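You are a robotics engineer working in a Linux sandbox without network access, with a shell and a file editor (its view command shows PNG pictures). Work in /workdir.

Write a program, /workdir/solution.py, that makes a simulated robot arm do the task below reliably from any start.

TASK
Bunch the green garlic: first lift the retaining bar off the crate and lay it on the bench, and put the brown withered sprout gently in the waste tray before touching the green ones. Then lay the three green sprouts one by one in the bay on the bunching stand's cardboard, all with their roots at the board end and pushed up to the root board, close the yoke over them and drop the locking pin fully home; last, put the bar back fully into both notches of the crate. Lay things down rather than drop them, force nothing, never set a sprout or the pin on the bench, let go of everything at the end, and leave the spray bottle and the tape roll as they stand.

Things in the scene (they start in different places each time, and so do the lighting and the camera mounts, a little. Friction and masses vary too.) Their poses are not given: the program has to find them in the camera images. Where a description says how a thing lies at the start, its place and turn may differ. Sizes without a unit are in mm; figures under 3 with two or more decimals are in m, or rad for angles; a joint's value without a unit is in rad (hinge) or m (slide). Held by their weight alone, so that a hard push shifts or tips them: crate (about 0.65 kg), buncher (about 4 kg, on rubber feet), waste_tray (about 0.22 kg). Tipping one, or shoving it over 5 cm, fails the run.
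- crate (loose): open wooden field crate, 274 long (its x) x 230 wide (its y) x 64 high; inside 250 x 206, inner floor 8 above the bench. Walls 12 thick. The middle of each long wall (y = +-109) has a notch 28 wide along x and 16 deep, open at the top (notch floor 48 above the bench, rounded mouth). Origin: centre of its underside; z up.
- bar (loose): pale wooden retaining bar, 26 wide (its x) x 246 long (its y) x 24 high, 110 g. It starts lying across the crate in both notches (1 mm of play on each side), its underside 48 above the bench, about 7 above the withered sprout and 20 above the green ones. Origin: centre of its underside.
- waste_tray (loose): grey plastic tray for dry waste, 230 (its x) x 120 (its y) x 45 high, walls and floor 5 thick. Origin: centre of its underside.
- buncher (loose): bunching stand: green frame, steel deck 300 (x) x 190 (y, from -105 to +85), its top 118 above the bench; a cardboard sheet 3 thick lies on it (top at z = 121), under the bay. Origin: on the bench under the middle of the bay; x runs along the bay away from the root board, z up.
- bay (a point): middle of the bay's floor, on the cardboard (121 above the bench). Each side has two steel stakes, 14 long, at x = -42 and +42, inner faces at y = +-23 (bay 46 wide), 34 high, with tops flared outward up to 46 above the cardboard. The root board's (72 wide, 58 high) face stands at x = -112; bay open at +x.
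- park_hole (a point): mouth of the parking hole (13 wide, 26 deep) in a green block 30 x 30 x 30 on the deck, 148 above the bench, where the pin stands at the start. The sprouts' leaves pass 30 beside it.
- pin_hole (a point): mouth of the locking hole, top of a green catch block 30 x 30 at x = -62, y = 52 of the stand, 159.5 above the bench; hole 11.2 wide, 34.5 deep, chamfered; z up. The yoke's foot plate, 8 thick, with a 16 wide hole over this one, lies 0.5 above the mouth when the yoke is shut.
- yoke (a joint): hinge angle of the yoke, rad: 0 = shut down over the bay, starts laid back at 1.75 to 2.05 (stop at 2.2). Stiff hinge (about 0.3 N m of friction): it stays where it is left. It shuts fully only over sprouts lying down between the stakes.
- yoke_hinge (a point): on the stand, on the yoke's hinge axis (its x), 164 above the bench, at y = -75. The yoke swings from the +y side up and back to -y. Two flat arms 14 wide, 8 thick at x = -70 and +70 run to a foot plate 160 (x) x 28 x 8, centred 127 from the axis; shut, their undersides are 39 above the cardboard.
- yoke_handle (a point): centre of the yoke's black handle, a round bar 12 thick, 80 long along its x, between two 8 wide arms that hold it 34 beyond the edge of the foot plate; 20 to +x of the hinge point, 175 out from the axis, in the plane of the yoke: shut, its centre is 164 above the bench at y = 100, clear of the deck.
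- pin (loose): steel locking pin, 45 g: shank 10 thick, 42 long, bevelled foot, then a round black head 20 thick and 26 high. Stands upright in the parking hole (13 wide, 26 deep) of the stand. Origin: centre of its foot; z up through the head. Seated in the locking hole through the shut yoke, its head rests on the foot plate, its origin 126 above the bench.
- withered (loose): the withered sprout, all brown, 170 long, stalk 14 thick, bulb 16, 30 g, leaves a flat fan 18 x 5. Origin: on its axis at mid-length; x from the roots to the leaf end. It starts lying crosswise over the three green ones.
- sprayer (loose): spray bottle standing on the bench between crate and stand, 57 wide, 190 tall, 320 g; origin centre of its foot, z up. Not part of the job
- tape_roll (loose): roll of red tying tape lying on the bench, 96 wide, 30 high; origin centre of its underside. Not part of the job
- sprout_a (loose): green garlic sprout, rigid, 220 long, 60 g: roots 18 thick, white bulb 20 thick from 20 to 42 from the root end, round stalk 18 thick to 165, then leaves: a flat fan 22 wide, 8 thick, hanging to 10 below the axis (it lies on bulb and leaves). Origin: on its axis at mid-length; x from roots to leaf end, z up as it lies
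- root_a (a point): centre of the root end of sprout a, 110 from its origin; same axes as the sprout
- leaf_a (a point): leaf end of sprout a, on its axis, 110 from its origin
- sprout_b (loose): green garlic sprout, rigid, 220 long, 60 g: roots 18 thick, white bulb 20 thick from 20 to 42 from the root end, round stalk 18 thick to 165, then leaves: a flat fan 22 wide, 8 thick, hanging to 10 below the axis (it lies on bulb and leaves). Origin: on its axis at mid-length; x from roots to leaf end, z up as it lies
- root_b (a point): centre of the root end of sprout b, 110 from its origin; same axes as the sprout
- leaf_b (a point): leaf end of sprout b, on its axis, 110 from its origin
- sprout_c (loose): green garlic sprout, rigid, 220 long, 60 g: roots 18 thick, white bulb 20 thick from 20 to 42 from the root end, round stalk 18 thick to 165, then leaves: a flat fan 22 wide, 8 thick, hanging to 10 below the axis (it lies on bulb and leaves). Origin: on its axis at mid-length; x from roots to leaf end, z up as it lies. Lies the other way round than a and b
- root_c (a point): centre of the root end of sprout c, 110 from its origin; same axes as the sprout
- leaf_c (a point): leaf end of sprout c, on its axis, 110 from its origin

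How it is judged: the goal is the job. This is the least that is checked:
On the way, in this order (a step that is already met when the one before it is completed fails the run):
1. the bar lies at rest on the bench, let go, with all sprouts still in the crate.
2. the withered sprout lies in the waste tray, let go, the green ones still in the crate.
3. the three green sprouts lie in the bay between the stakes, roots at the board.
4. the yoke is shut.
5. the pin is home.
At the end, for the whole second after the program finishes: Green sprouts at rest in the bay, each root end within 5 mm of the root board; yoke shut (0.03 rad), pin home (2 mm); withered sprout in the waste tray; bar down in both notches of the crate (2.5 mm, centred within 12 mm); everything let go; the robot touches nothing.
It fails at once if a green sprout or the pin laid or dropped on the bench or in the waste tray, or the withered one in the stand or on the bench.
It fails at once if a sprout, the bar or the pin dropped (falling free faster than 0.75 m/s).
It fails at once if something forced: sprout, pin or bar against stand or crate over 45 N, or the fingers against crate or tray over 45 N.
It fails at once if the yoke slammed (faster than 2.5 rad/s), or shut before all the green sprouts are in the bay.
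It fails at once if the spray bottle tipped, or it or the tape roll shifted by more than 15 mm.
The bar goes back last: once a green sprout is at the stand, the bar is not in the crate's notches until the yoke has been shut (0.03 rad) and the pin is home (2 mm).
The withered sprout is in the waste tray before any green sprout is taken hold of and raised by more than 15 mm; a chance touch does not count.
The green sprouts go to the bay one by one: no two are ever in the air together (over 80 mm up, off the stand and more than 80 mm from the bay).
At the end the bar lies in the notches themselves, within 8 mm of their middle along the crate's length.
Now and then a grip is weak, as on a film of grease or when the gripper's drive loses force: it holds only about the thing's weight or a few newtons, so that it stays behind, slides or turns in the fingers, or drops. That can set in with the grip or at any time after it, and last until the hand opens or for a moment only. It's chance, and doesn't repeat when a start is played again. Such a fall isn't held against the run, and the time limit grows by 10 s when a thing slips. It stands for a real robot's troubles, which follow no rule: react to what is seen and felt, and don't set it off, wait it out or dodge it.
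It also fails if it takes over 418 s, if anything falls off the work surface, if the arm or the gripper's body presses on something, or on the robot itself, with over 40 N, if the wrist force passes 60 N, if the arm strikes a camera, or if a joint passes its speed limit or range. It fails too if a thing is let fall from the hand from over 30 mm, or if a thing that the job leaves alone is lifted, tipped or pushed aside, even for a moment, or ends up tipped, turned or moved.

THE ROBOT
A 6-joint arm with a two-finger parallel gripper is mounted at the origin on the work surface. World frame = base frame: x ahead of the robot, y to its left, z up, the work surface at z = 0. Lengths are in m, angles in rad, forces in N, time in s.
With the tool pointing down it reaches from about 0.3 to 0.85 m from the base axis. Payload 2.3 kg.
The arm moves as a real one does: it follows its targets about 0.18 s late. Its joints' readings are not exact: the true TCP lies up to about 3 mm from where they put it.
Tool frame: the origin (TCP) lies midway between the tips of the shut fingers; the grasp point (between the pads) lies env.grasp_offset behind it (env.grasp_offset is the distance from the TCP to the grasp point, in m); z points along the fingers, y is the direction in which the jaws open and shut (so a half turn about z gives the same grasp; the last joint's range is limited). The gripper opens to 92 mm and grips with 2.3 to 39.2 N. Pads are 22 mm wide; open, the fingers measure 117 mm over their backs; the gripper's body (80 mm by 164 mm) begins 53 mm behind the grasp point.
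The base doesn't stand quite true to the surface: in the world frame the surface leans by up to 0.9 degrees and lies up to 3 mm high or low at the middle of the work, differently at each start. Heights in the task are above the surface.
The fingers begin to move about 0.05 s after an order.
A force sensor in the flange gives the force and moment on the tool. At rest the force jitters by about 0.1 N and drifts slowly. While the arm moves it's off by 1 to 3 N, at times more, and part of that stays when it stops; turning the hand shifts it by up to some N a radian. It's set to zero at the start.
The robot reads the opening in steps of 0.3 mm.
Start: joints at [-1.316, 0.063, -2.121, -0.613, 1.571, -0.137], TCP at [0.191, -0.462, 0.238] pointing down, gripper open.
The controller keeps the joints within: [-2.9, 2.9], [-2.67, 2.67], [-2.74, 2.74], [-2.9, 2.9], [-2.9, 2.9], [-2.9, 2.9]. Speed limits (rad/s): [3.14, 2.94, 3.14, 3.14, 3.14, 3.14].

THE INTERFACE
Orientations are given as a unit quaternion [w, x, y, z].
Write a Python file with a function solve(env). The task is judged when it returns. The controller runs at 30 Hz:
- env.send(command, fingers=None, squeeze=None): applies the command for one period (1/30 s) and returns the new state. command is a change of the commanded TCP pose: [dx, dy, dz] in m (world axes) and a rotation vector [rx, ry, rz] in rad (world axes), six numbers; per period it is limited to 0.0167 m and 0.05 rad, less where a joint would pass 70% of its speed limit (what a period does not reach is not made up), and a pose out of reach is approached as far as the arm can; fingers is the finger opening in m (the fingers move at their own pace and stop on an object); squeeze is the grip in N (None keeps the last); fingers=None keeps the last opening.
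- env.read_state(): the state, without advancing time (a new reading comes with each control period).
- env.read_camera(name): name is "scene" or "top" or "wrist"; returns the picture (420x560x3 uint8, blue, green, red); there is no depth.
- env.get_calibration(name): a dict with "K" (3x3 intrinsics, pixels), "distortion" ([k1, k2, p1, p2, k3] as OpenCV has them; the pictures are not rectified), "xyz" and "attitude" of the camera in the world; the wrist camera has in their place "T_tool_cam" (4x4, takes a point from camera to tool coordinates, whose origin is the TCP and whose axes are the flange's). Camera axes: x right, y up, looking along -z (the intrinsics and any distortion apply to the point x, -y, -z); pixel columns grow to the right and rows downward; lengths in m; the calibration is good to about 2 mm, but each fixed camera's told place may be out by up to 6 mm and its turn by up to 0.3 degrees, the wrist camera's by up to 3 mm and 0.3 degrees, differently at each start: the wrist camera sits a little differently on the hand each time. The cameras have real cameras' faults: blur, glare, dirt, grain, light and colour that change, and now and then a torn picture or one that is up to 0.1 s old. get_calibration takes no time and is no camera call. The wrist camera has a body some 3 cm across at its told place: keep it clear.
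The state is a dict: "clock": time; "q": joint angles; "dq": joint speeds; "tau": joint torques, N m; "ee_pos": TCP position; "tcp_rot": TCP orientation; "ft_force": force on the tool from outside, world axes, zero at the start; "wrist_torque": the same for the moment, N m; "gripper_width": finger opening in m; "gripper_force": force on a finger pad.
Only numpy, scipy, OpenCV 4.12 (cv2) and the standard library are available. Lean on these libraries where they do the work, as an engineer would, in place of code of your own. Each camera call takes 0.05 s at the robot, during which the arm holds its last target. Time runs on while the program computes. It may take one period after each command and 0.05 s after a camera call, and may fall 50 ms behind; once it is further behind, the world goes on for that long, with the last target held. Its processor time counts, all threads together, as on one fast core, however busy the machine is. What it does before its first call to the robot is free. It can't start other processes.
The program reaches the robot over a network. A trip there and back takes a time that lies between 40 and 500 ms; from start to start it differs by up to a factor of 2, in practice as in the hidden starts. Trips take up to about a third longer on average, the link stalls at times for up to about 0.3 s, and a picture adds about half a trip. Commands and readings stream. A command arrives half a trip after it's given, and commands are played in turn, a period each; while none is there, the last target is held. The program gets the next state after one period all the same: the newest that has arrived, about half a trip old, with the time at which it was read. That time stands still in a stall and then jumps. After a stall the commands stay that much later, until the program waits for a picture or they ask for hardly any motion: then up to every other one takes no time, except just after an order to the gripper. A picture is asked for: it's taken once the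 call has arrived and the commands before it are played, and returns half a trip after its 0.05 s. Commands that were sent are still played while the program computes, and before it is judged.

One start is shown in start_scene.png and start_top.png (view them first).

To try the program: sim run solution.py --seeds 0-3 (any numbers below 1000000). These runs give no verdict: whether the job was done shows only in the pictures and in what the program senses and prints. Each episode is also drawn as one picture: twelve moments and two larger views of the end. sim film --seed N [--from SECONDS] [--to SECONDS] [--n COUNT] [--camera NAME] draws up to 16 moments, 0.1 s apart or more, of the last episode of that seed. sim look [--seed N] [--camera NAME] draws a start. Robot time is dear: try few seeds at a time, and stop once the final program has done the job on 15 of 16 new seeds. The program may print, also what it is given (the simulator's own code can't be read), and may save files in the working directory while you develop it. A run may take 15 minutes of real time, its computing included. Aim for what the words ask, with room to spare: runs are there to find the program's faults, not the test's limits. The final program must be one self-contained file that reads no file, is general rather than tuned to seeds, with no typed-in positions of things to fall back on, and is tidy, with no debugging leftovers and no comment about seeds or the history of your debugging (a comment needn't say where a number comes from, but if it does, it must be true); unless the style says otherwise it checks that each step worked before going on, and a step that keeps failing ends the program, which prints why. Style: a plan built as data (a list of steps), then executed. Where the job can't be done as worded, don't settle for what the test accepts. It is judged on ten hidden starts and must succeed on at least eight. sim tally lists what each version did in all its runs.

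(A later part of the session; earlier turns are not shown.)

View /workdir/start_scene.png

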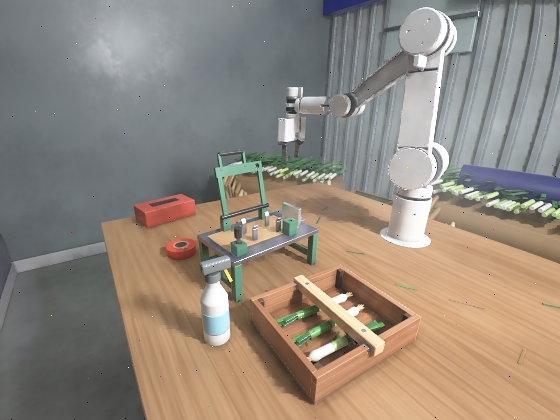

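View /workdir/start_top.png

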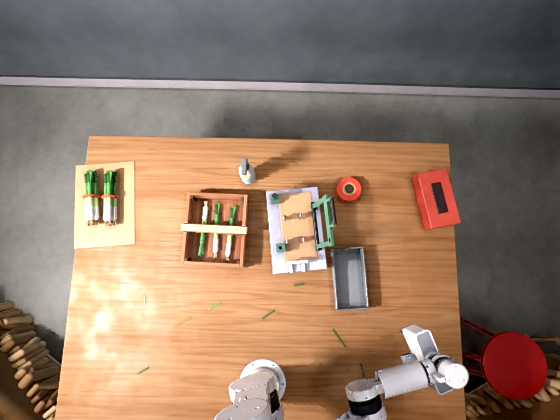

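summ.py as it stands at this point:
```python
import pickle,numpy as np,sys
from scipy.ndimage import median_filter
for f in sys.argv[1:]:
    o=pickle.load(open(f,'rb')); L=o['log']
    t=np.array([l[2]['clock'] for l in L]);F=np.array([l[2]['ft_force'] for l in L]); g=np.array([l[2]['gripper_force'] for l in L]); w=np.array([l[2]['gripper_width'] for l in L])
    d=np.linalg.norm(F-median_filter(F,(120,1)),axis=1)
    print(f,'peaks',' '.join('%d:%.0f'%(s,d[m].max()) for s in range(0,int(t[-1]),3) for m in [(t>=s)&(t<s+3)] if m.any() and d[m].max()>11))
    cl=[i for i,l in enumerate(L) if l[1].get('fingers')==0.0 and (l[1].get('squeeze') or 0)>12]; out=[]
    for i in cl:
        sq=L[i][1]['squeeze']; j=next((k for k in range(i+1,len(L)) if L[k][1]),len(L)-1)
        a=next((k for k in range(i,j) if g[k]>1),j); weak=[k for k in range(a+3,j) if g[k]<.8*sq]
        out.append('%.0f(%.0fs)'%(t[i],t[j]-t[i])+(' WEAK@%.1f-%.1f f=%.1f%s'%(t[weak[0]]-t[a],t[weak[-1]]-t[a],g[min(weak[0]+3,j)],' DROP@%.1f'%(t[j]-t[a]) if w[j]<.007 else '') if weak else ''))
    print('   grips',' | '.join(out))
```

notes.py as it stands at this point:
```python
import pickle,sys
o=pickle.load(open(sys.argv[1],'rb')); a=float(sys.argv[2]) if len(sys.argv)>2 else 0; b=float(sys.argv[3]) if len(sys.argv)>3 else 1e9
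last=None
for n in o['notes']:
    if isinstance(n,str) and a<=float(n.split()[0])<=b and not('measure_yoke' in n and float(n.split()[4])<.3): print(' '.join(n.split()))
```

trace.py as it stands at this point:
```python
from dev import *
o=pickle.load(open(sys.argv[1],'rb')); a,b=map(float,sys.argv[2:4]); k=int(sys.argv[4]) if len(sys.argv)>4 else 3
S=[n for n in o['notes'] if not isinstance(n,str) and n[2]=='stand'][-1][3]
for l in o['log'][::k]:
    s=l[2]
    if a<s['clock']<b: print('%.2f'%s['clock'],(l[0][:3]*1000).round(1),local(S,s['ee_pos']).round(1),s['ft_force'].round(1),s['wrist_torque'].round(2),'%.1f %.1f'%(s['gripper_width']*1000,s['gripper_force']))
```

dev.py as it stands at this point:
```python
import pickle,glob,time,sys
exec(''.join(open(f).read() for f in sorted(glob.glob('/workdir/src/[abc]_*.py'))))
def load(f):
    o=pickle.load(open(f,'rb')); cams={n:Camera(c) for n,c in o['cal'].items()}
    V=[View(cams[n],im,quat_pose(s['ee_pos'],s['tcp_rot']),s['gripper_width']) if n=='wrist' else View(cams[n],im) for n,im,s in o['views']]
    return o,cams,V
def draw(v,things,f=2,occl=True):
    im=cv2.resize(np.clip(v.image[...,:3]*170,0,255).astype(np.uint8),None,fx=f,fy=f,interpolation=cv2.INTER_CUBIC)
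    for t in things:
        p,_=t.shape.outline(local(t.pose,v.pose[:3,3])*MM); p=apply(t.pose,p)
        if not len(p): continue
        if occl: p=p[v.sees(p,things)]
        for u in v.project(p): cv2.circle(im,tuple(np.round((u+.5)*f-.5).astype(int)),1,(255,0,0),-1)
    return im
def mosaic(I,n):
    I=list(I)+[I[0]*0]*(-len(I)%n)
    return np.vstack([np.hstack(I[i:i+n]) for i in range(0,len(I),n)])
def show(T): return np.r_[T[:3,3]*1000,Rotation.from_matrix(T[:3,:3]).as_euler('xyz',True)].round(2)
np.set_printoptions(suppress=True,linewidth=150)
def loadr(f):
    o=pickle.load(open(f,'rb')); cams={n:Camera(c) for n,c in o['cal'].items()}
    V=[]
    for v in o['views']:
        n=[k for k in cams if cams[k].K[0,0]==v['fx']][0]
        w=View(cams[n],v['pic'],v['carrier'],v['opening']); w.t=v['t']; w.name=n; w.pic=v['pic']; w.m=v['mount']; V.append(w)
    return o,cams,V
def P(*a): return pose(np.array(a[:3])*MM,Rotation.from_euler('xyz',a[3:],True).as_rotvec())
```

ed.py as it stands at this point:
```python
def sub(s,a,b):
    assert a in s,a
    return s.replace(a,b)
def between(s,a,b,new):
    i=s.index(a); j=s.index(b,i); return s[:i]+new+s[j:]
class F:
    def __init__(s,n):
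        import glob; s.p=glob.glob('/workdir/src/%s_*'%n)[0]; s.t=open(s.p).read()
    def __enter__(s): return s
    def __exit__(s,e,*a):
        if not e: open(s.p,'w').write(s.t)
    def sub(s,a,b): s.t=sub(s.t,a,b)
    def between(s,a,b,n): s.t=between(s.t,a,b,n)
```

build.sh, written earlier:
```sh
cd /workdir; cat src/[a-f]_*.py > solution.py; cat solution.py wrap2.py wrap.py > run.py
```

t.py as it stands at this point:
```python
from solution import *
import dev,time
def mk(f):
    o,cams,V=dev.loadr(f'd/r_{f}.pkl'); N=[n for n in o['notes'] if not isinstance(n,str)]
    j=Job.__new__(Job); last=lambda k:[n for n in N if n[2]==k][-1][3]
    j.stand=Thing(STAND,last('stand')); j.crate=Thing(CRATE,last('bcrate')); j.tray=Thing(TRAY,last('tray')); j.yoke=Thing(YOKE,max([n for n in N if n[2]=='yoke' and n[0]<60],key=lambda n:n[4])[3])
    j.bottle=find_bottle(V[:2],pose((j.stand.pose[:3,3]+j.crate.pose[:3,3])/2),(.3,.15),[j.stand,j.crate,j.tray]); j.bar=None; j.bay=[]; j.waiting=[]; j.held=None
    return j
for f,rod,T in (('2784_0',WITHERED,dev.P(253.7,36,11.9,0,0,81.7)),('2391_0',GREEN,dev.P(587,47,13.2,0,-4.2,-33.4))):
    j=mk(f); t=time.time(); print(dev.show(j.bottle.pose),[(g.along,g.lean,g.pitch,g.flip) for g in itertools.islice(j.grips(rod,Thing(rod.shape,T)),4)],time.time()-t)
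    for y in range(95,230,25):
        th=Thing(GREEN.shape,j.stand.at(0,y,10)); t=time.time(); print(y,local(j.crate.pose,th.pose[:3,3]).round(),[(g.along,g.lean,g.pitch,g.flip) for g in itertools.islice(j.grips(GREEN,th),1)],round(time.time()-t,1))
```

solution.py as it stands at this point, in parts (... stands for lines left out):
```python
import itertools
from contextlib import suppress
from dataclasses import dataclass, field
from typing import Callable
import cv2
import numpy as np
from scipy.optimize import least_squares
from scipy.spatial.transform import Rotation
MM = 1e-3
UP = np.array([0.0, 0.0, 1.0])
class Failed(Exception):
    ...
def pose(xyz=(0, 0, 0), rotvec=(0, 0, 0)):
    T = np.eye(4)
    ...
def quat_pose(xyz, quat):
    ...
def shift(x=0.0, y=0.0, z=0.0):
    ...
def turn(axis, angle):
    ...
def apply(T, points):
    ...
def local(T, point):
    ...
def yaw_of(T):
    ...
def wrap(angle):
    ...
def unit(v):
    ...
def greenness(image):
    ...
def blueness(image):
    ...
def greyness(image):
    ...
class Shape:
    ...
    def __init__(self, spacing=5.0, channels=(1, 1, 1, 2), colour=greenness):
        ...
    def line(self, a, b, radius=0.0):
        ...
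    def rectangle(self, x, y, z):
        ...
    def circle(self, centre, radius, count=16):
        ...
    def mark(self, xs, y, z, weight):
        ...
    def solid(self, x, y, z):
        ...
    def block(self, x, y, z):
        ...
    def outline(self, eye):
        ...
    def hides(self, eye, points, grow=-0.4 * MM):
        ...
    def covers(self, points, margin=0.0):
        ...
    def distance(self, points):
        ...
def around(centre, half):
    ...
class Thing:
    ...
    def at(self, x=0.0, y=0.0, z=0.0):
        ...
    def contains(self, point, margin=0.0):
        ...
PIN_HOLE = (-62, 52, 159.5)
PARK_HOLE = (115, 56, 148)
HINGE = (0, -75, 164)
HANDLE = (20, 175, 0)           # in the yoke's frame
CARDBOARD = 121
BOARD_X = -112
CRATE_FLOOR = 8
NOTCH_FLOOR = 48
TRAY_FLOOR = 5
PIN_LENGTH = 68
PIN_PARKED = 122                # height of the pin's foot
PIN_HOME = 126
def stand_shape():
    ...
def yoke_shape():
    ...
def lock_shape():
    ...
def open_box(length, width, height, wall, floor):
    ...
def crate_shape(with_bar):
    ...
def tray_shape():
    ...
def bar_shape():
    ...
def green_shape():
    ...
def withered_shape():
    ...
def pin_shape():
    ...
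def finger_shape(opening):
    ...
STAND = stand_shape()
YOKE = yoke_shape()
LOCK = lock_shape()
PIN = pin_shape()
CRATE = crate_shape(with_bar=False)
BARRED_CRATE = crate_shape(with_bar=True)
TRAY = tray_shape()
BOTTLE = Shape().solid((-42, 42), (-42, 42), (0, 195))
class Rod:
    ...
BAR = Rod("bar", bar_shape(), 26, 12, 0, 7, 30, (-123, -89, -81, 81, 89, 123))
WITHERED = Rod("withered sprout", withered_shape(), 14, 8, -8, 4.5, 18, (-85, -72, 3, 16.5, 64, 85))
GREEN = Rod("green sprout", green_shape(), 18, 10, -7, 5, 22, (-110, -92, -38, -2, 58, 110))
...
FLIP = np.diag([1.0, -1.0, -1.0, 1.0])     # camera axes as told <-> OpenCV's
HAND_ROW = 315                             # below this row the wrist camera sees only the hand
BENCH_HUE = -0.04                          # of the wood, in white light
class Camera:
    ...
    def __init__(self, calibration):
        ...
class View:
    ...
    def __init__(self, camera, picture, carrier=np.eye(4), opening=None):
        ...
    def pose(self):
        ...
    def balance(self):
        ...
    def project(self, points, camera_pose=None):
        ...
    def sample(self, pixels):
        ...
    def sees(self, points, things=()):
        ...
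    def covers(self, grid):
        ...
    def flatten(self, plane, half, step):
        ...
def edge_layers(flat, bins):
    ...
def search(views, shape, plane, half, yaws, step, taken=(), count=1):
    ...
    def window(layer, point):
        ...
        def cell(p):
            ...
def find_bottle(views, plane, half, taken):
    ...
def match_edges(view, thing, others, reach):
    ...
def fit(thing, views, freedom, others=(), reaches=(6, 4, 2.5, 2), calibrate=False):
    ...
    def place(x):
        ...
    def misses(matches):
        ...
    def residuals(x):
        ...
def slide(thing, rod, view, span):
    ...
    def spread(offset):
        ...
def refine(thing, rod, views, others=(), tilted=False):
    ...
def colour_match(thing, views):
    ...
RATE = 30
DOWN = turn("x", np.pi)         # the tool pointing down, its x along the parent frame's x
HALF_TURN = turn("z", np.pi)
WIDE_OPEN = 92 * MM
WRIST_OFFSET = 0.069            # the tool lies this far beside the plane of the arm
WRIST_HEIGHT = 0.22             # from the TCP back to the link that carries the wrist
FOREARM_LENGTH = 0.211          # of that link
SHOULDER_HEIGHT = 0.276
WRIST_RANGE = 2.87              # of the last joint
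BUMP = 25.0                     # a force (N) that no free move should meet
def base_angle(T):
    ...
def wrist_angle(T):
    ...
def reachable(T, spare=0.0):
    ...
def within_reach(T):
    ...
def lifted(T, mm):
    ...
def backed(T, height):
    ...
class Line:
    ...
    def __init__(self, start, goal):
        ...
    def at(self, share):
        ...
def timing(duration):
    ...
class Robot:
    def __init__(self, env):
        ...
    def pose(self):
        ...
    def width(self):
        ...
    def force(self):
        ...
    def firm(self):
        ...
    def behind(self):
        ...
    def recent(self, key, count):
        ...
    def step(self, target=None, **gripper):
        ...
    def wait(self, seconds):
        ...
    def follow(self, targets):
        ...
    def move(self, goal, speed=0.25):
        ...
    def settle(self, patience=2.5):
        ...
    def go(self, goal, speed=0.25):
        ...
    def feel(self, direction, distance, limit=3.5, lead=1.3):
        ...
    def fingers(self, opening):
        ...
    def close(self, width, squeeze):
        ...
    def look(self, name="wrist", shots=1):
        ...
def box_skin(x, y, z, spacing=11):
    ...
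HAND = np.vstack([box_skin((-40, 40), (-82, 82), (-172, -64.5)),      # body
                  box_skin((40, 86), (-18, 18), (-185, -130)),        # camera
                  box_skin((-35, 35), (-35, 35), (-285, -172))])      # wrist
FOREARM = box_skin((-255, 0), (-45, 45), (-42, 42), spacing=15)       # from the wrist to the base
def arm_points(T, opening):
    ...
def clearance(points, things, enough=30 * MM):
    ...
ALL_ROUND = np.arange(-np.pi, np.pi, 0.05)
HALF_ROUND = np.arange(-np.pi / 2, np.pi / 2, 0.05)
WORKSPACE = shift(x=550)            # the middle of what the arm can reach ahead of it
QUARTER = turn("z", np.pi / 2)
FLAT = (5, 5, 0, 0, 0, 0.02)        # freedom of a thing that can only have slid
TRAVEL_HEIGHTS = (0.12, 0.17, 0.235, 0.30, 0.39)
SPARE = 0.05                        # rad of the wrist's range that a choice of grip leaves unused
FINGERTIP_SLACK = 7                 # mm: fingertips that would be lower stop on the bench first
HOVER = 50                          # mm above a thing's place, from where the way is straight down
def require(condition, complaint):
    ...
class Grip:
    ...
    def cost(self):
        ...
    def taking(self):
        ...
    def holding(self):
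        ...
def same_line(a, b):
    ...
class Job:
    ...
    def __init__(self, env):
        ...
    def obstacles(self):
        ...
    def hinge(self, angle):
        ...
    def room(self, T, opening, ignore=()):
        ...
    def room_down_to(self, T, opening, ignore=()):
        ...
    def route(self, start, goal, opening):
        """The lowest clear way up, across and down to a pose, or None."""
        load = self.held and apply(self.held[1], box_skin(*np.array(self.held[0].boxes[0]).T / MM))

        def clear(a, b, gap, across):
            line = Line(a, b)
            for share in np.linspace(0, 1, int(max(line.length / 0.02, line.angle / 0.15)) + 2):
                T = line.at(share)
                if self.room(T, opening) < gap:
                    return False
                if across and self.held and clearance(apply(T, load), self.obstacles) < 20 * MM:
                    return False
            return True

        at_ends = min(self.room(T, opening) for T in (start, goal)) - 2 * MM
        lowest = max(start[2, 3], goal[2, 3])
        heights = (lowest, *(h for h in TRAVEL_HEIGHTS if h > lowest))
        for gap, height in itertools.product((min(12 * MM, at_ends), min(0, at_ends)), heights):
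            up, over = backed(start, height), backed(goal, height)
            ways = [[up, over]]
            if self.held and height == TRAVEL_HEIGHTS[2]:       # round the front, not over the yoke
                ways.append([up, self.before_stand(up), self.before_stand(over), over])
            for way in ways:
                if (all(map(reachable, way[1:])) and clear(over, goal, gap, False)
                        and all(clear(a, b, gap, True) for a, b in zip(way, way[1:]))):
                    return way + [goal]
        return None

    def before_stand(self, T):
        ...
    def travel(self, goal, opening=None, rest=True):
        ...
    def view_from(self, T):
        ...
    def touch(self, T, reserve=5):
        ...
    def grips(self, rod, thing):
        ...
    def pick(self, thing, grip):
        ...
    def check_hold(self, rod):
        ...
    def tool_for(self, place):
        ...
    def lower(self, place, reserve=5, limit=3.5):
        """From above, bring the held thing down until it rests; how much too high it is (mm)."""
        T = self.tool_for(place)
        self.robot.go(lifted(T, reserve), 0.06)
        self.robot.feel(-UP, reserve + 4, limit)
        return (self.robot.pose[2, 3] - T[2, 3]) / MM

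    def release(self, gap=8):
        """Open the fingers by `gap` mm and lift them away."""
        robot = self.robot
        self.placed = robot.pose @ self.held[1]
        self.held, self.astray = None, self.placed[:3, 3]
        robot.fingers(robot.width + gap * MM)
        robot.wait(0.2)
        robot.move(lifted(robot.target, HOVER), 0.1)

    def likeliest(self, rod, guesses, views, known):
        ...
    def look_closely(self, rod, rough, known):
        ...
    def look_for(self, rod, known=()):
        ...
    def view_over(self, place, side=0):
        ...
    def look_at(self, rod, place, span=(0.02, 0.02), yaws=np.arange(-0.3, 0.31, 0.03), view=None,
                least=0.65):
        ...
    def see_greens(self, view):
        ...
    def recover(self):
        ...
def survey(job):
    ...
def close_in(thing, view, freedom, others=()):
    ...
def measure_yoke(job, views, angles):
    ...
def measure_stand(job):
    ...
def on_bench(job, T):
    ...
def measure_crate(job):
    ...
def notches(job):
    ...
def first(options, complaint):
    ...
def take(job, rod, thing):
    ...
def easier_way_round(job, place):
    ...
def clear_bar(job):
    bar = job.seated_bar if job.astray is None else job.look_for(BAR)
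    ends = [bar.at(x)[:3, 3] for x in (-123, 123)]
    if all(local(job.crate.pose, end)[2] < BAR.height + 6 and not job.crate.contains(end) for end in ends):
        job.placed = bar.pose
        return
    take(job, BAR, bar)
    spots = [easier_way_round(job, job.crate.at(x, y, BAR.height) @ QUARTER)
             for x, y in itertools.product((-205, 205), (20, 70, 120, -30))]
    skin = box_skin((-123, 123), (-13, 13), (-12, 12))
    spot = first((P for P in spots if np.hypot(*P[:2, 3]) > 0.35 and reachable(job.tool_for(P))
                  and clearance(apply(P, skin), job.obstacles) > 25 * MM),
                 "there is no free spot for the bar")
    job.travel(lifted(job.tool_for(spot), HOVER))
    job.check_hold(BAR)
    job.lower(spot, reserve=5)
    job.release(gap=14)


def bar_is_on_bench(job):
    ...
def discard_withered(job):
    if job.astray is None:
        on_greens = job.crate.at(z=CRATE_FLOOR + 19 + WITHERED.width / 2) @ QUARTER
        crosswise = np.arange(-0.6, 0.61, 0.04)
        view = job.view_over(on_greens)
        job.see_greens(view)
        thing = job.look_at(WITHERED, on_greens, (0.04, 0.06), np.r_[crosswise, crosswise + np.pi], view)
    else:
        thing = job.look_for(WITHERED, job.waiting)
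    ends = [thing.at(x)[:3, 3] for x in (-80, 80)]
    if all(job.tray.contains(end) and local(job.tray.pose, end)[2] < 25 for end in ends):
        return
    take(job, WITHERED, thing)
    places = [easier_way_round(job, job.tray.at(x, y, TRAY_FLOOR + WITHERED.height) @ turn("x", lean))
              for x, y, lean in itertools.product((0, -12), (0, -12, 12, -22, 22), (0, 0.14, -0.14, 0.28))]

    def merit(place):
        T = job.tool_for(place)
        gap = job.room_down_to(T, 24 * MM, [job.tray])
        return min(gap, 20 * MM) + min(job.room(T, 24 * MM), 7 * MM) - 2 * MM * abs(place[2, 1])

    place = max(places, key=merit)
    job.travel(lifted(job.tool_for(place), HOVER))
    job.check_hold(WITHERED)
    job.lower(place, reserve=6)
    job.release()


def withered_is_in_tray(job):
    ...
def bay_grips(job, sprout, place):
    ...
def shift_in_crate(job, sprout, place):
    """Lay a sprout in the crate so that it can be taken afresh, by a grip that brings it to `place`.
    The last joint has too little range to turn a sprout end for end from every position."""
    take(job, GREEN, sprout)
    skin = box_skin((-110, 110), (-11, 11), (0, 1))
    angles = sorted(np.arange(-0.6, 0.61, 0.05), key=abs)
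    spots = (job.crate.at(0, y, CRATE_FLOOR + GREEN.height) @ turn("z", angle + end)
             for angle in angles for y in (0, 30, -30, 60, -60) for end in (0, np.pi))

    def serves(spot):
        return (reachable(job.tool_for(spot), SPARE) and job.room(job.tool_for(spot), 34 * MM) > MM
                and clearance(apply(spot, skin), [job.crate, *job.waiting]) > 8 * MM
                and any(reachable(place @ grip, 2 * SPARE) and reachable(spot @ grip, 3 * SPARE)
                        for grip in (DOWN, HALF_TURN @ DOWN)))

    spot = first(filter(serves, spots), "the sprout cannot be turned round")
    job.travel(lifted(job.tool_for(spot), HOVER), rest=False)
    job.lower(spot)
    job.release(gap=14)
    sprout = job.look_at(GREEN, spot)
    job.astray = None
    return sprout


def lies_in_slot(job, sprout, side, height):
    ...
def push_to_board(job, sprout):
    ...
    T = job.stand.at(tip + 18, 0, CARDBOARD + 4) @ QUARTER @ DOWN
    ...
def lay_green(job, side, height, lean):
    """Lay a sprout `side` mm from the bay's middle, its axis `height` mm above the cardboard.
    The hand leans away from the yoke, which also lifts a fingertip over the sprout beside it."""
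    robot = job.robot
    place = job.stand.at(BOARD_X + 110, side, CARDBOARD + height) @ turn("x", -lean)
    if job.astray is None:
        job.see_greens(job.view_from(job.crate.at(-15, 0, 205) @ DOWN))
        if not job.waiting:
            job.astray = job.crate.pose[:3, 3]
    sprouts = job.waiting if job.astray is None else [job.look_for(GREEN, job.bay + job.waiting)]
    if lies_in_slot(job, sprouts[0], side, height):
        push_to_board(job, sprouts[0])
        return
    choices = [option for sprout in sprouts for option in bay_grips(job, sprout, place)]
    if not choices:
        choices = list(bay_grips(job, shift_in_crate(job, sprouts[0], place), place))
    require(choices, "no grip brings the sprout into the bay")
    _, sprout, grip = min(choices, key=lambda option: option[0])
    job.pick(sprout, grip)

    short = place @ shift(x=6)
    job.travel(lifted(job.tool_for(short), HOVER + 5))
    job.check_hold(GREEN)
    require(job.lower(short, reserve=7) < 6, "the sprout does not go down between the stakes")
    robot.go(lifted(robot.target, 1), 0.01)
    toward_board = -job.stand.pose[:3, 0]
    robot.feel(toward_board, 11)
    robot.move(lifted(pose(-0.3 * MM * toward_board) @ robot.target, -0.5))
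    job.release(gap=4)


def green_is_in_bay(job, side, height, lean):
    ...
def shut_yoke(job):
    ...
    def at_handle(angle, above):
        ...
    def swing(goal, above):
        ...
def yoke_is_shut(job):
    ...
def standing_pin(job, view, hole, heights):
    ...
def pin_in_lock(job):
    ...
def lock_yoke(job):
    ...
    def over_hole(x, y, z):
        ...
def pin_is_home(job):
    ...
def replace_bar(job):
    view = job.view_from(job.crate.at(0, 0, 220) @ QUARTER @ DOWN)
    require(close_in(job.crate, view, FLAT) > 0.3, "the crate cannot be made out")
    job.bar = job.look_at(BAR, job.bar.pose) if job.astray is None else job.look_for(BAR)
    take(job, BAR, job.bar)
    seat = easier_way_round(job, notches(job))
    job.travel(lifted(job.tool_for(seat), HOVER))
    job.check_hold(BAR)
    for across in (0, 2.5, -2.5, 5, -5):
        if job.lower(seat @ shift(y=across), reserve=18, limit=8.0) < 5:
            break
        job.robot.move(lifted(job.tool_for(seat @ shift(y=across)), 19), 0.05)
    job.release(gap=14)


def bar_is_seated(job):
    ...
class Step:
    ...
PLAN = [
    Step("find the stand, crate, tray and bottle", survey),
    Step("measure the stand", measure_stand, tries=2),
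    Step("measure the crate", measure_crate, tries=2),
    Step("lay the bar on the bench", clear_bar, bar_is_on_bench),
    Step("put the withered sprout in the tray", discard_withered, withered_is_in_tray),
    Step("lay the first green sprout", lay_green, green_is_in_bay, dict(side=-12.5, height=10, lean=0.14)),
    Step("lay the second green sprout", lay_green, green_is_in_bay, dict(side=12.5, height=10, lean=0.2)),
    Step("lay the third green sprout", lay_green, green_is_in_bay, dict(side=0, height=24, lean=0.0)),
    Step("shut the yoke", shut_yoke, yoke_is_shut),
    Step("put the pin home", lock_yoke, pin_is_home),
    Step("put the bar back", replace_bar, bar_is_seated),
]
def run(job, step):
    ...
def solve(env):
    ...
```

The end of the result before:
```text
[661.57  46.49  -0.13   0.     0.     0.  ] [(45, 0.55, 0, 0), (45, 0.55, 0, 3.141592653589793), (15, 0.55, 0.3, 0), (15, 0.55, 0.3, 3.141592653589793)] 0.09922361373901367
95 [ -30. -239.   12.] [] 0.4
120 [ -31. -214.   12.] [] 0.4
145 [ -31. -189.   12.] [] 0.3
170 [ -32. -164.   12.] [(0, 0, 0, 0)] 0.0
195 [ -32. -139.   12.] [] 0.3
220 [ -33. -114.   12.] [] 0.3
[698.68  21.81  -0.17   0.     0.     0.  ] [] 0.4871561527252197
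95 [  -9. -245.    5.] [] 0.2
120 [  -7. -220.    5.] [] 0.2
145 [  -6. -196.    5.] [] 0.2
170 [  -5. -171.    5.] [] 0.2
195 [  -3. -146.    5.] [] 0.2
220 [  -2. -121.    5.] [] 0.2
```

```bash
cd /workdir; cat >> inject.py <<'E'
def BAY(z): return lambda j,T: abs(local(j.stand.pose,T[:3,3])[1])<20 and local(j.stand.pose,T[:3,3])[2]<z
_ps=Job.pick; _seen=set()
def _p2(s,thing,grip):
    _ps(s,thing,grip); key=(grip.rod.name[0],len(s.bay))
    if key in BYKEY and key not in _seen: _seen.add(key); _I['left']=BYKEY[key]
Job.pick=_p2
E
(cat run.py inject.py; echo 'DROPS={}; BYKEY={("g",0):Z(.18),("g",1):BAY(150),("g",2):BAY(185)}; PLAN[:]=PLAN[:8]') > run2.py; sim run run2.py --seeds 6-6
(cat run.py inject.py; echo 'DROPS={}; BYKEY={("g",0):SY(20),("b",3):CXG(-110)}') > run2.py; sim run run2.py --seeds 7-7; python3 summ.py $(ls -t d/r_*|head -2)
```

```text
seed 6: ran (279.01 s, 10.25 s of it while the program computed)
  peaks (forces smoothed over 0.04 s; joint_speed as a share of its limit): {'wrist_N': 20.2, 'joint_speed': 0.44}
  printed:
       6.5 s  done: find the stand, crate, tray and bottle
      34.0 s  done: measure the stand
      49.6 s  done: measure the crate
      65.4 s  done: lay the bar on the bench
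      91.2 s  done: put the withered sprout in the tray
     103.3 s  lay the first green sprout, try 1: it slipped out of the fingers
       DROP at 120.3 [-55. 341. 178.]
     121.0 s  lay the first green sprout, try 2: it slipped out of the fingers
     158.2 s  done: lay the first green sprout
       DROP at 174.2 [ -3.  12. 148.]
     175.0 s  lay the second green sprout, try 1: it slipped out of the fingers
     195.8 s  lay the second green sprout, try 2: the fingers closed to 6 mm, not 18 mm
     223.0 s  done: lay the second green sprout
       DROP at 239.6 [ -3.   0. 184.]
     240.2 s  lay the third green sprout, try 1: it slipped out of the fingers
     277.4 s  done: lay the third green sprout
    The job is done.
    LOG d/r_3647_0.pkl
seed 6 drawn, picture: /workdir/pics/film_18_6.png
1 run
seed 7: ran (12.42 s, 1.14 s of it while the program computed)
  peaks (forces smoothed over 0.04 s; joint_speed as a share of its limit): {'wrist_N': 0.68, 'joint_speed': 0.26}
  printed:
       6.3 s  done: find the stand, crate, tray and bottle
       6.3 s  measure the stand, try 1: there is no clear way for the hand
       9.2 s  measure the stand, try 2: there is no clear way for the hand
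    Stopped: could not measure the stand: there is no clear way for the hand
    LOG d/r_2895_1.pkl
seed 7 drawn, picture: /workdir/pics/film_19_7.png
1 run
d/r_2895_1.pkl peaks 
   grips 
d/r_3647_0.pkl peaks 33:14 60:12 174:22
   grips 52(9s) | 72(15s) | 102(1s) WEAK@0.2-0.8 f=2.9 DROP@0.9 | 118(2s) | 136(18s) | 167(8s) | 195(0s) WEAK@0.1-0.5 f=2.7 DROP@0.5 | 231(9s)
```

```bash
cd /workdir; python3 notes.py d/r_3647_0.pkl 170 280 | awk '!/likeliest/ || $6+0>0.62'| cut -c1-150; python3 trace.py d/r_3647_0.pkl 173.8 176 4; python3 - <<'E'
from dev import *
import solution as S
I=[]
for f,ts in (('3647_0',(128,181,203,223,248,277)),('2895_1',(0,6,6))):
    o,cams,V=loadr(f'd/r_{f}.pkl')
    for t in ts:
        v=min(V,key=lambda v:abs(v.t-t)); im=v.pic.copy(); cv2.putText(im,'%s %.1f'%(f,v.t),(10,30),0,1,(0,255,255),2); I.append(im)
cv2.imwrite('d/w.png',mosaic(I,3))
th=[]
for v in V[:2]: v.balance()
for s,ys in ((STAND,S.ALL_ROUND),(BARRED_CRATE,S.HALF_ROUND),(TRAY,S.HALF_ROUND)):
    (sc,x),(s2,_)=search(V[:2],s,shift(550),(.24,.5),ys,.004,th,2); th.append(x); print(sc,s2,show(x.pose))
T=th[2].at(0,-25,395)@S.DOWN; print(S.reachable(T),show(S.within_reach(T)))
E
```

View /workdir/d/w.png

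```text
173.5 fit <genexpr> green 0.77 [ 597.3 -145.2 189.4 -11.3 3.1 -3.2] d [ 0.2 -0.1 -0.2 -0. 3. -0. ]
183.2 search green [0.73, 0.68, 0.64, 0.61, 0.59]
183.2 search green [0.75, 0.71, 0.62, 0.58, 0.58]
183.2 search green [0.8, 0.76, 0.63, 0.57, 0.56]
183.2 search green [0.75, 0.71, 0.65, 0.61, 0.59]
183.2 search green [0.78, 0.72, 0.68, 0.62, 0.59]
183.2 search green [0.83, 0.75, 0.72, 0.59, 0.57]
183.2 refine likeliest green sprout 0.65 [ 687.8 -263.1 17.9 0. 1.2 -68. ] d [-10.9 5.7 -0.4 0. 1.2 0.3]
183.2 refine likeliest green sprout 0.88 [ 589.3 -170.9 134.2 -0. -1.5 -2.1] d [ -4.3 2.4 -11.2 -0. -1.5 0.3]
183.2 refine likeliest green sprout 0.63 [ 598.7 -150.7 151.2 -0.1 -8.9 -1.5] d [-0.7 -1.3 5.9 -0.1 -8.9 0.9]
183.2 refine likeliest green sprout 0.88 [ 589.3 -170.9 134.2 -0. -1.6 -2.1] d [ -4.2 -0.6 -11.1 -0. -1.6 0.3]
189.5 search green [0.8, 0.76]
189.5 refine likeliest green sprout 0.88 [ 589.8 -170.6 136.6 -0. -2.6 -1.7] d [ -4.6 -0.1 -13.2 -0. 6.3 -0.2]
189.5 refine likeliest green sprout 0.65 [ 595.7 -148.8 134.9 -0.1 4.7 -0.8] d [ -7.5 -2.2 -15.7 0. 13.6 0.7]
195.3 feel pick True went 1.4 of 16.5 stand [-18.8 8.6 143.2] crate [ 15.9 -384.8 143.7]
202.8 search green [0.8, 0.76]
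202.8 refine likeliest green sprout 0.89 [ 589.2 -164.8 133.7 -0.3 0.2 -3. ] d [-0.2 -0. -1.7 -0. -4.4 0.1]
202.8 refine likeliest green sprout 0.73 [ 596.1 -143.2 133.9 -0.3 1. -1.9] d [-1.6 -0.5 -0.9 -0. -3.7 1.2]
212.3 feel push_to_board False went 20.2 of 20.0 stand [130.9 -0.1 125.1] crate [ 165.5 -395.5 125.9]
217.4 feel push_to_board True went 13.7 of 19.0 stand [117.3 0.1 126.4] crate [ 151.8 -395.1 127.1]
223.0 refine green_is_in_bay green sprout 0.84 [ 590. -143.4 134.5 0.2 0.2 -2. ] d [-1.1 1.3 0. 0. 0. 0.6]
227.2 search green [0.86]
227.2 refine see_greens green sprout 0.81 [572.7 236. 22.3 -0.2 -0.3 179.5] d [-0.8 -0.4 0. 0. 0. -1.6]
231.5 close 17.5 q6 0.28 est 0.28
239.2 fit <genexpr> green 0.70 [ 596.7 -157.7 203.8 0.2 -0.7 -2.6] d [ 0.2 -0.1 0.3 -0. -0.9 0. ]
250.4 search green [0.68, 0.63, 0.62, 0.57, 0.57]
250.4 search green [0.65, 0.64, 0.62, 0.58, 0.57]
250.4 search green [0.72, 0.65, 0.57, 0.57, 0.56]
250.4 search green [0.67, 0.67, 0.66, 0.65, 0.56]
250.4 search green [0.7, 0.69, 0.67, 0.66, 0.57]
250.4 search green [0.71, 0.71, 0.67, 0.66, 0.54]
250.4 refine likeliest green sprout 0.72 [ 598.9 -158. 147.8 0. -1.1 -2.7] d [-2.2 -7. 2.5 0. -1.1 -0.4]
250.4 refine likeliest green sprout 0.78 [ 598.7 -158.1 147.4 0. -0.1 -2.9] d [ 0.3 -0.9 2.1 0. -0.1 -0.6]
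256.9 search green [0.77, 0.71]
256.9 refine likeliest green sprout 0.71 [ 598.5 -158.2 147.7 0. 0.9 -3. ] d [-0.1 -0.1 0.4 -0. 1. -0. ]
256.9 refine likeliest green sprout 0.71 [ 598.5 -158.2 147.7 0. 0.9 -3. ] d [-0.1 -0.1 0.4 -0. 1. -0. ]
256.9 refine likeliest green sprout 0.71 [ 598.5 -158.2 147.8 0. 0.7 -3. ] d [-0.1 -0.1 0.4 -0. 9.5 -0. ]
256.9 refine likeliest green sprout 0.71 [ 598.5 -158.2 147.7 0. 1.1 -2.9] d [-0.2 -0.1 0.3 0. -7.4 0. ]
256.9 refine likeliest green sprout 0.71 [ 598.5 -158.2 147.7 0. 0.9 -2.9] d [-0.1 -0.1 10.4 -0. 1. -0. ]
256.9 refine likeliest green sprout 0.71 [ 598.5 -158.2 147.7 0. 0.8 -3. ] d [ 1.4 -0.1 10.3 -0. 9.5 -0. ]
256.9 refine likeliest green sprout 0.71 [ 598.5 -158.2 147.7 0. 1.1 -2.9] d [-1.7 -0.1 10.1 0. -7.4 0. ]
256.9 refine likeliest green sprout 0.72 [ 598.5 -158.2 147.7 0. 0.9 -3. ] d [-0.2 -0.1 -9.6 -0. 1. -0. ]
256.9 refine likeliest green sprout 0.71 [ 598.5 -158.2 147.8 -0. 0.6 -3. ] d [-1.5 -0.1 -9.5 -0. 9.4 -0. ]
256.9 refine likeliest green sprout 0.71 [ 598.5 -158.2 147.7 0. 1.2 -2.9] d [ 1.3 -0.1 -9.6 0. -7.3 0. ]
266.4 feel push_to_board False went 20.2 of 20.0 stand [134. 0.1 125.1] crate [ 168.5 -395.3 125.9]
271.9 feel push_to_board True went 15.7 of 22.0 stand [118.3 0.1 126.4] crate [ 152.8 -395.1 127.1]
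277.4 refine green_is_in_bay green sprout 0.76 [ 589.9 -157.9 148.4 0.2 0.2 -2.8] d [-0.5 -0.7 -0. -0. 0. -0.2]
173.92 [ 0.   0.  -1.9] [ -3.2  11.7 182.5] [-4.8 -0.8 -1.2] [ 0.14  0.08 -0.13] 17.5 22.0
174.05 [ 0.  0. -2.] [ -3.1  11.7 182.4] [-4.7 -1.2 -1.3] [ 0.15  0.09 -0.12] 17.5 22.0
174.18 [ 0.  0. -2.] [ -3.   11.6 180.7] [-4.9 -0.7 -0.7] [ 0.13  0.1  -0.13] 17.5 22.0
174.32 [ 0.  0. -2.] [ -3.   11.6 175.5] [-4.3 -1.3 -0. ] [ 0.11  0.09 -0.11] 17.5 22.0
174.44 [ 0.   0.  -1.6] [ -3.2  11.7 168.2] [-4.7 -0.9 -0.2] [ 0.09  0.1  -0.1 ] 17.5 22.0
174.58 [ 0.   0.  -0.8] [ -3.3  11.7 159.6] [-5.3 -0.   0.7] [ 0.13  0.1  -0.16] 17.5 22.0
174.72 [ 0.   0.  -0.1] [ -3.1  11.6 152. ] [-5.3 -1.  -0.8] [ 0.11  0.09 -0.14] 26.1 0.0
174.85 [0. 0. 0.] [ -3.1  11.6 144.4] [-5.6 -2.  -0.3] [ 0.09  0.1  -0.14] 27.2 0.0
174.98 [0. 0. 0.] [ -3.2  11.5 138.1] [-5.9 -1.8  8.3] [-0.59  0.36 -0.17] 12.2 5.1
175.12 [0. 0. 0.] [ -0.5  10.3 139.7] [-7.8 -0.6 18.4] [-0.58  0.84 -0.28] 1.7 12.7
175.25 [0. 0. 0.] [ -0.1  10.2 139.9] [-8.2 -0.2 18.8] [-0.46  0.85 -0.28] 0.6 12.9
175.38 [0. 0. 0.] [  0.   10.2 139.9] [-8.2 -0.5 19. ] [-0.54  0.81 -0.28] 0.8 9.9
175.52 [0. 0. 0.] [  0.2  11.4 139.2] [-5.8  5.7 15.9] [ 0.67  0.13 -0.12] 12.8 7.8
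175.65 [0.  0.  0.1] [  0.1  11.  139.1] [-3.6  2.2 13.1] [ 0.05 -0.07 -0.1 ] 15.8 6.1
175.78 [0.  0.  0.9] [  0.1  11.  139.1] [-3.8  2.2 13.6] [ 0.03 -0.06 -0.1 ] 16.1 6.3
175.92 [0.  0.  2.4] [  0.1  11.  139.1] [-4.   2.2 13.7] [ 0.04 -0.06 -0.1 ] 16.1 6.3
0.60788554 0.34118822 [ 558.   -104.      0.      0.      0.      3.35]
0.5975323 0.3371468 [562.   244.     0.     0.     0.    -4.06]
0.8954709 0.51118416 [ 514.   -388.      0.      0.      0.     -4.06]
True [ 512.23 -412.94  395.    180.      0.     -4.06]
```

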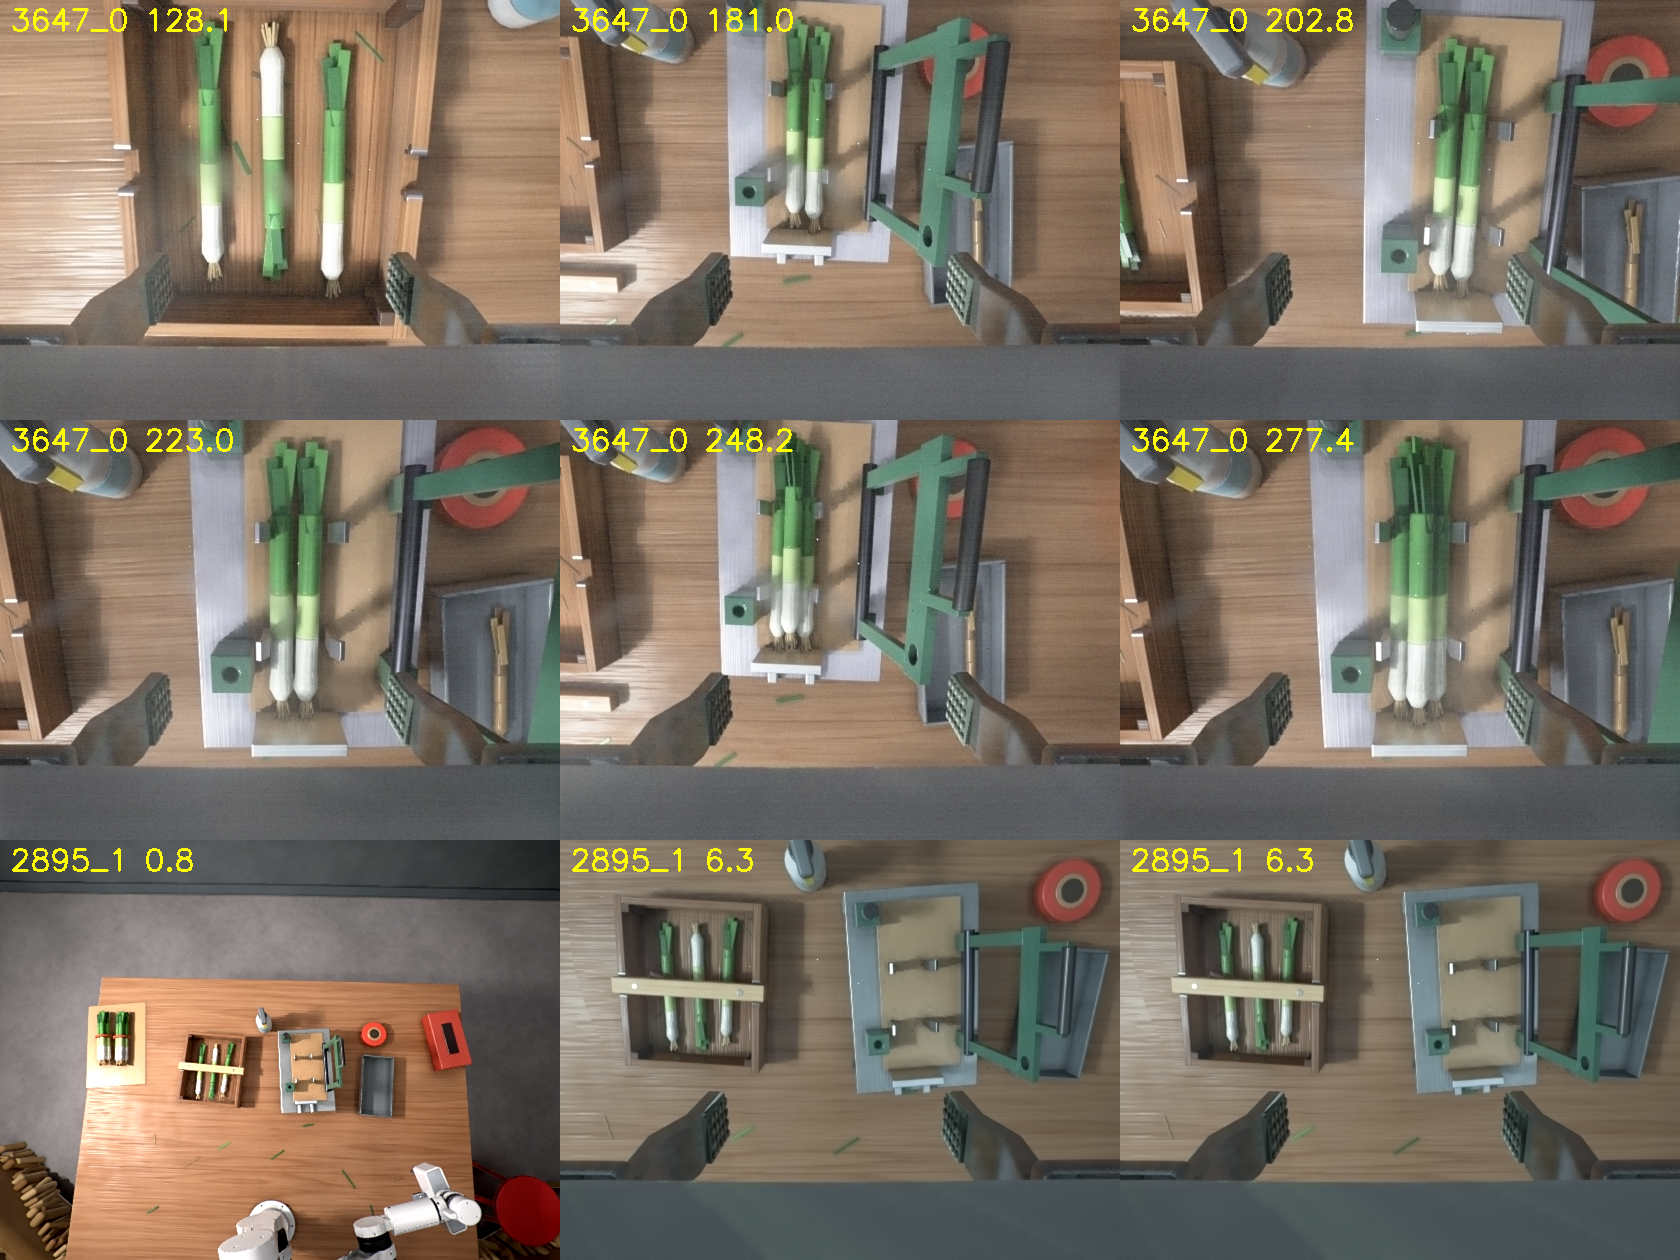

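```bash
cd /workdir; python3 - <<'E'
from ed import *
with F('e') as f:
    f.sub("lowest = max(start[2, 3], goal[2, 3])","lowest = max(min(start[2, 3], TRAVEL_HEIGHTS[-1]), goal[2, 3])")
    f.between("    def lower","    def release",'''    def lower(self, rod, place, limit=3.5):
        """Bring the held rod down until it rests; returns how far above `place` that is (mm).
        It goes by feel from where empty fingers would still clear a rod that has slipped out."""
        T, reserve = self.tool_for(place), rod.depth + rod.width / 2 - 1
        self.robot.go(lifted(T, reserve), 0.06)
        self.robot.feel(-UP, reserve + 4, limit, lead=1.6)
        return (self.robot.pose[2, 3] - T[2, 3]) / MM

''')
with F('f') as f:
    f.sub("job.lower(spot, reserve=5)","job.lower(BAR, spot)"); f.sub("job.lower(place, reserve=6)","job.lower(WITHERED, place)")
    f.sub("job.lower(spot)","job.lower(GREEN, spot)"); f.sub("job.lower(short, reserve=7) < 6","job.lower(GREEN, short) < 8")
    f.sub("job.lower(seat @ shift(y=across), reserve=18, limit=8.0)","job.lower(BAR, seat @ shift(y=across), limit=8.0)")
E
sh build.sh
(cat run.py inject.py; echo 'DROPS={}; BYKEY={("g",0):SY(20),("b",3):CXG(-110)}') > run2.py; sim run run2.py --seeds 7-7; python3 summ.py $(ls -t d/r_*|head -1); sim run run.py --seeds 3-3
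```

```text
seed 7: ran (318.66 s, 9.12 s of it while the program computed)
  peaks (forces smoothed over 0.04 s; joint_speed as a share of its limit): {'wrist_N': 14.25, 'joint_speed': 0.47}
  printed:
       6.3 s  done: find the stand, crate, tray and bottle
      31.6 s  done: measure the stand
      46.2 s  done: measure the crate
      64.5 s  done: lay the bar on the bench
      91.3 s  done: put the withered sprout in the tray
       DROP at 106.5 [ -1.  18. 233.]
     107.2 s  lay the first green sprout, try 1: it slipped out of the fingers
     141.0 s  done: lay the first green sprout
     170.7 s  done: lay the second green sprout
     203.3 s  done: lay the third green sprout
     224.7 s  done: shut the yoke
     254.8 s  done: put the pin home
       DROP at 267.2 [-70. 369. 105.]
     267.9 s  put the bar back, try 1: it slipped out of the fingers
     317.0 s  done: put the bar back
    The job is done.
    LOG d/r_2895_2.pkl
seed 7 drawn, picture: /workdir/pics/film_20_7.png
1 run
d/r_2895_2.pkl peaks 30:15 60:14 219:14 303:12
   grips 49(12s) | 71(17s) | 102(4s) | 149(17s) | 178(18s) | 233(12s) | 265(3s) | 295(11s)
seed 3: ran (309.66 s, 4.37 s of it while the program computed)
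  peaks (forces smoothed over 0.04 s; joint_speed as a share of its limit): {'wrist_N': 17.51, 'joint_speed': 0.43}
  printed:
       6.7 s  done: find the stand, crate, tray and bottle
      33.9 s  done: measure the stand
      50.1 s  done: measure the crate
      70.2 s  done: lay the bar on the bench
      99.0 s  done: put the withered sprout in the tray
     130.8 s  done: lay the first green sprout
     163.2 s  done: lay the second green sprout
     217.3 s  done: lay the third green sprout
     240.8 s  done: shut the yoke
     273.5 s  done: put the pin home
     308.0 s  done: put the bar back
    The job is done.
    LOG d/r_4391_2.pkl
seed 3 drawn, picture: /workdir/pics/film_21_3.png
1 run
```

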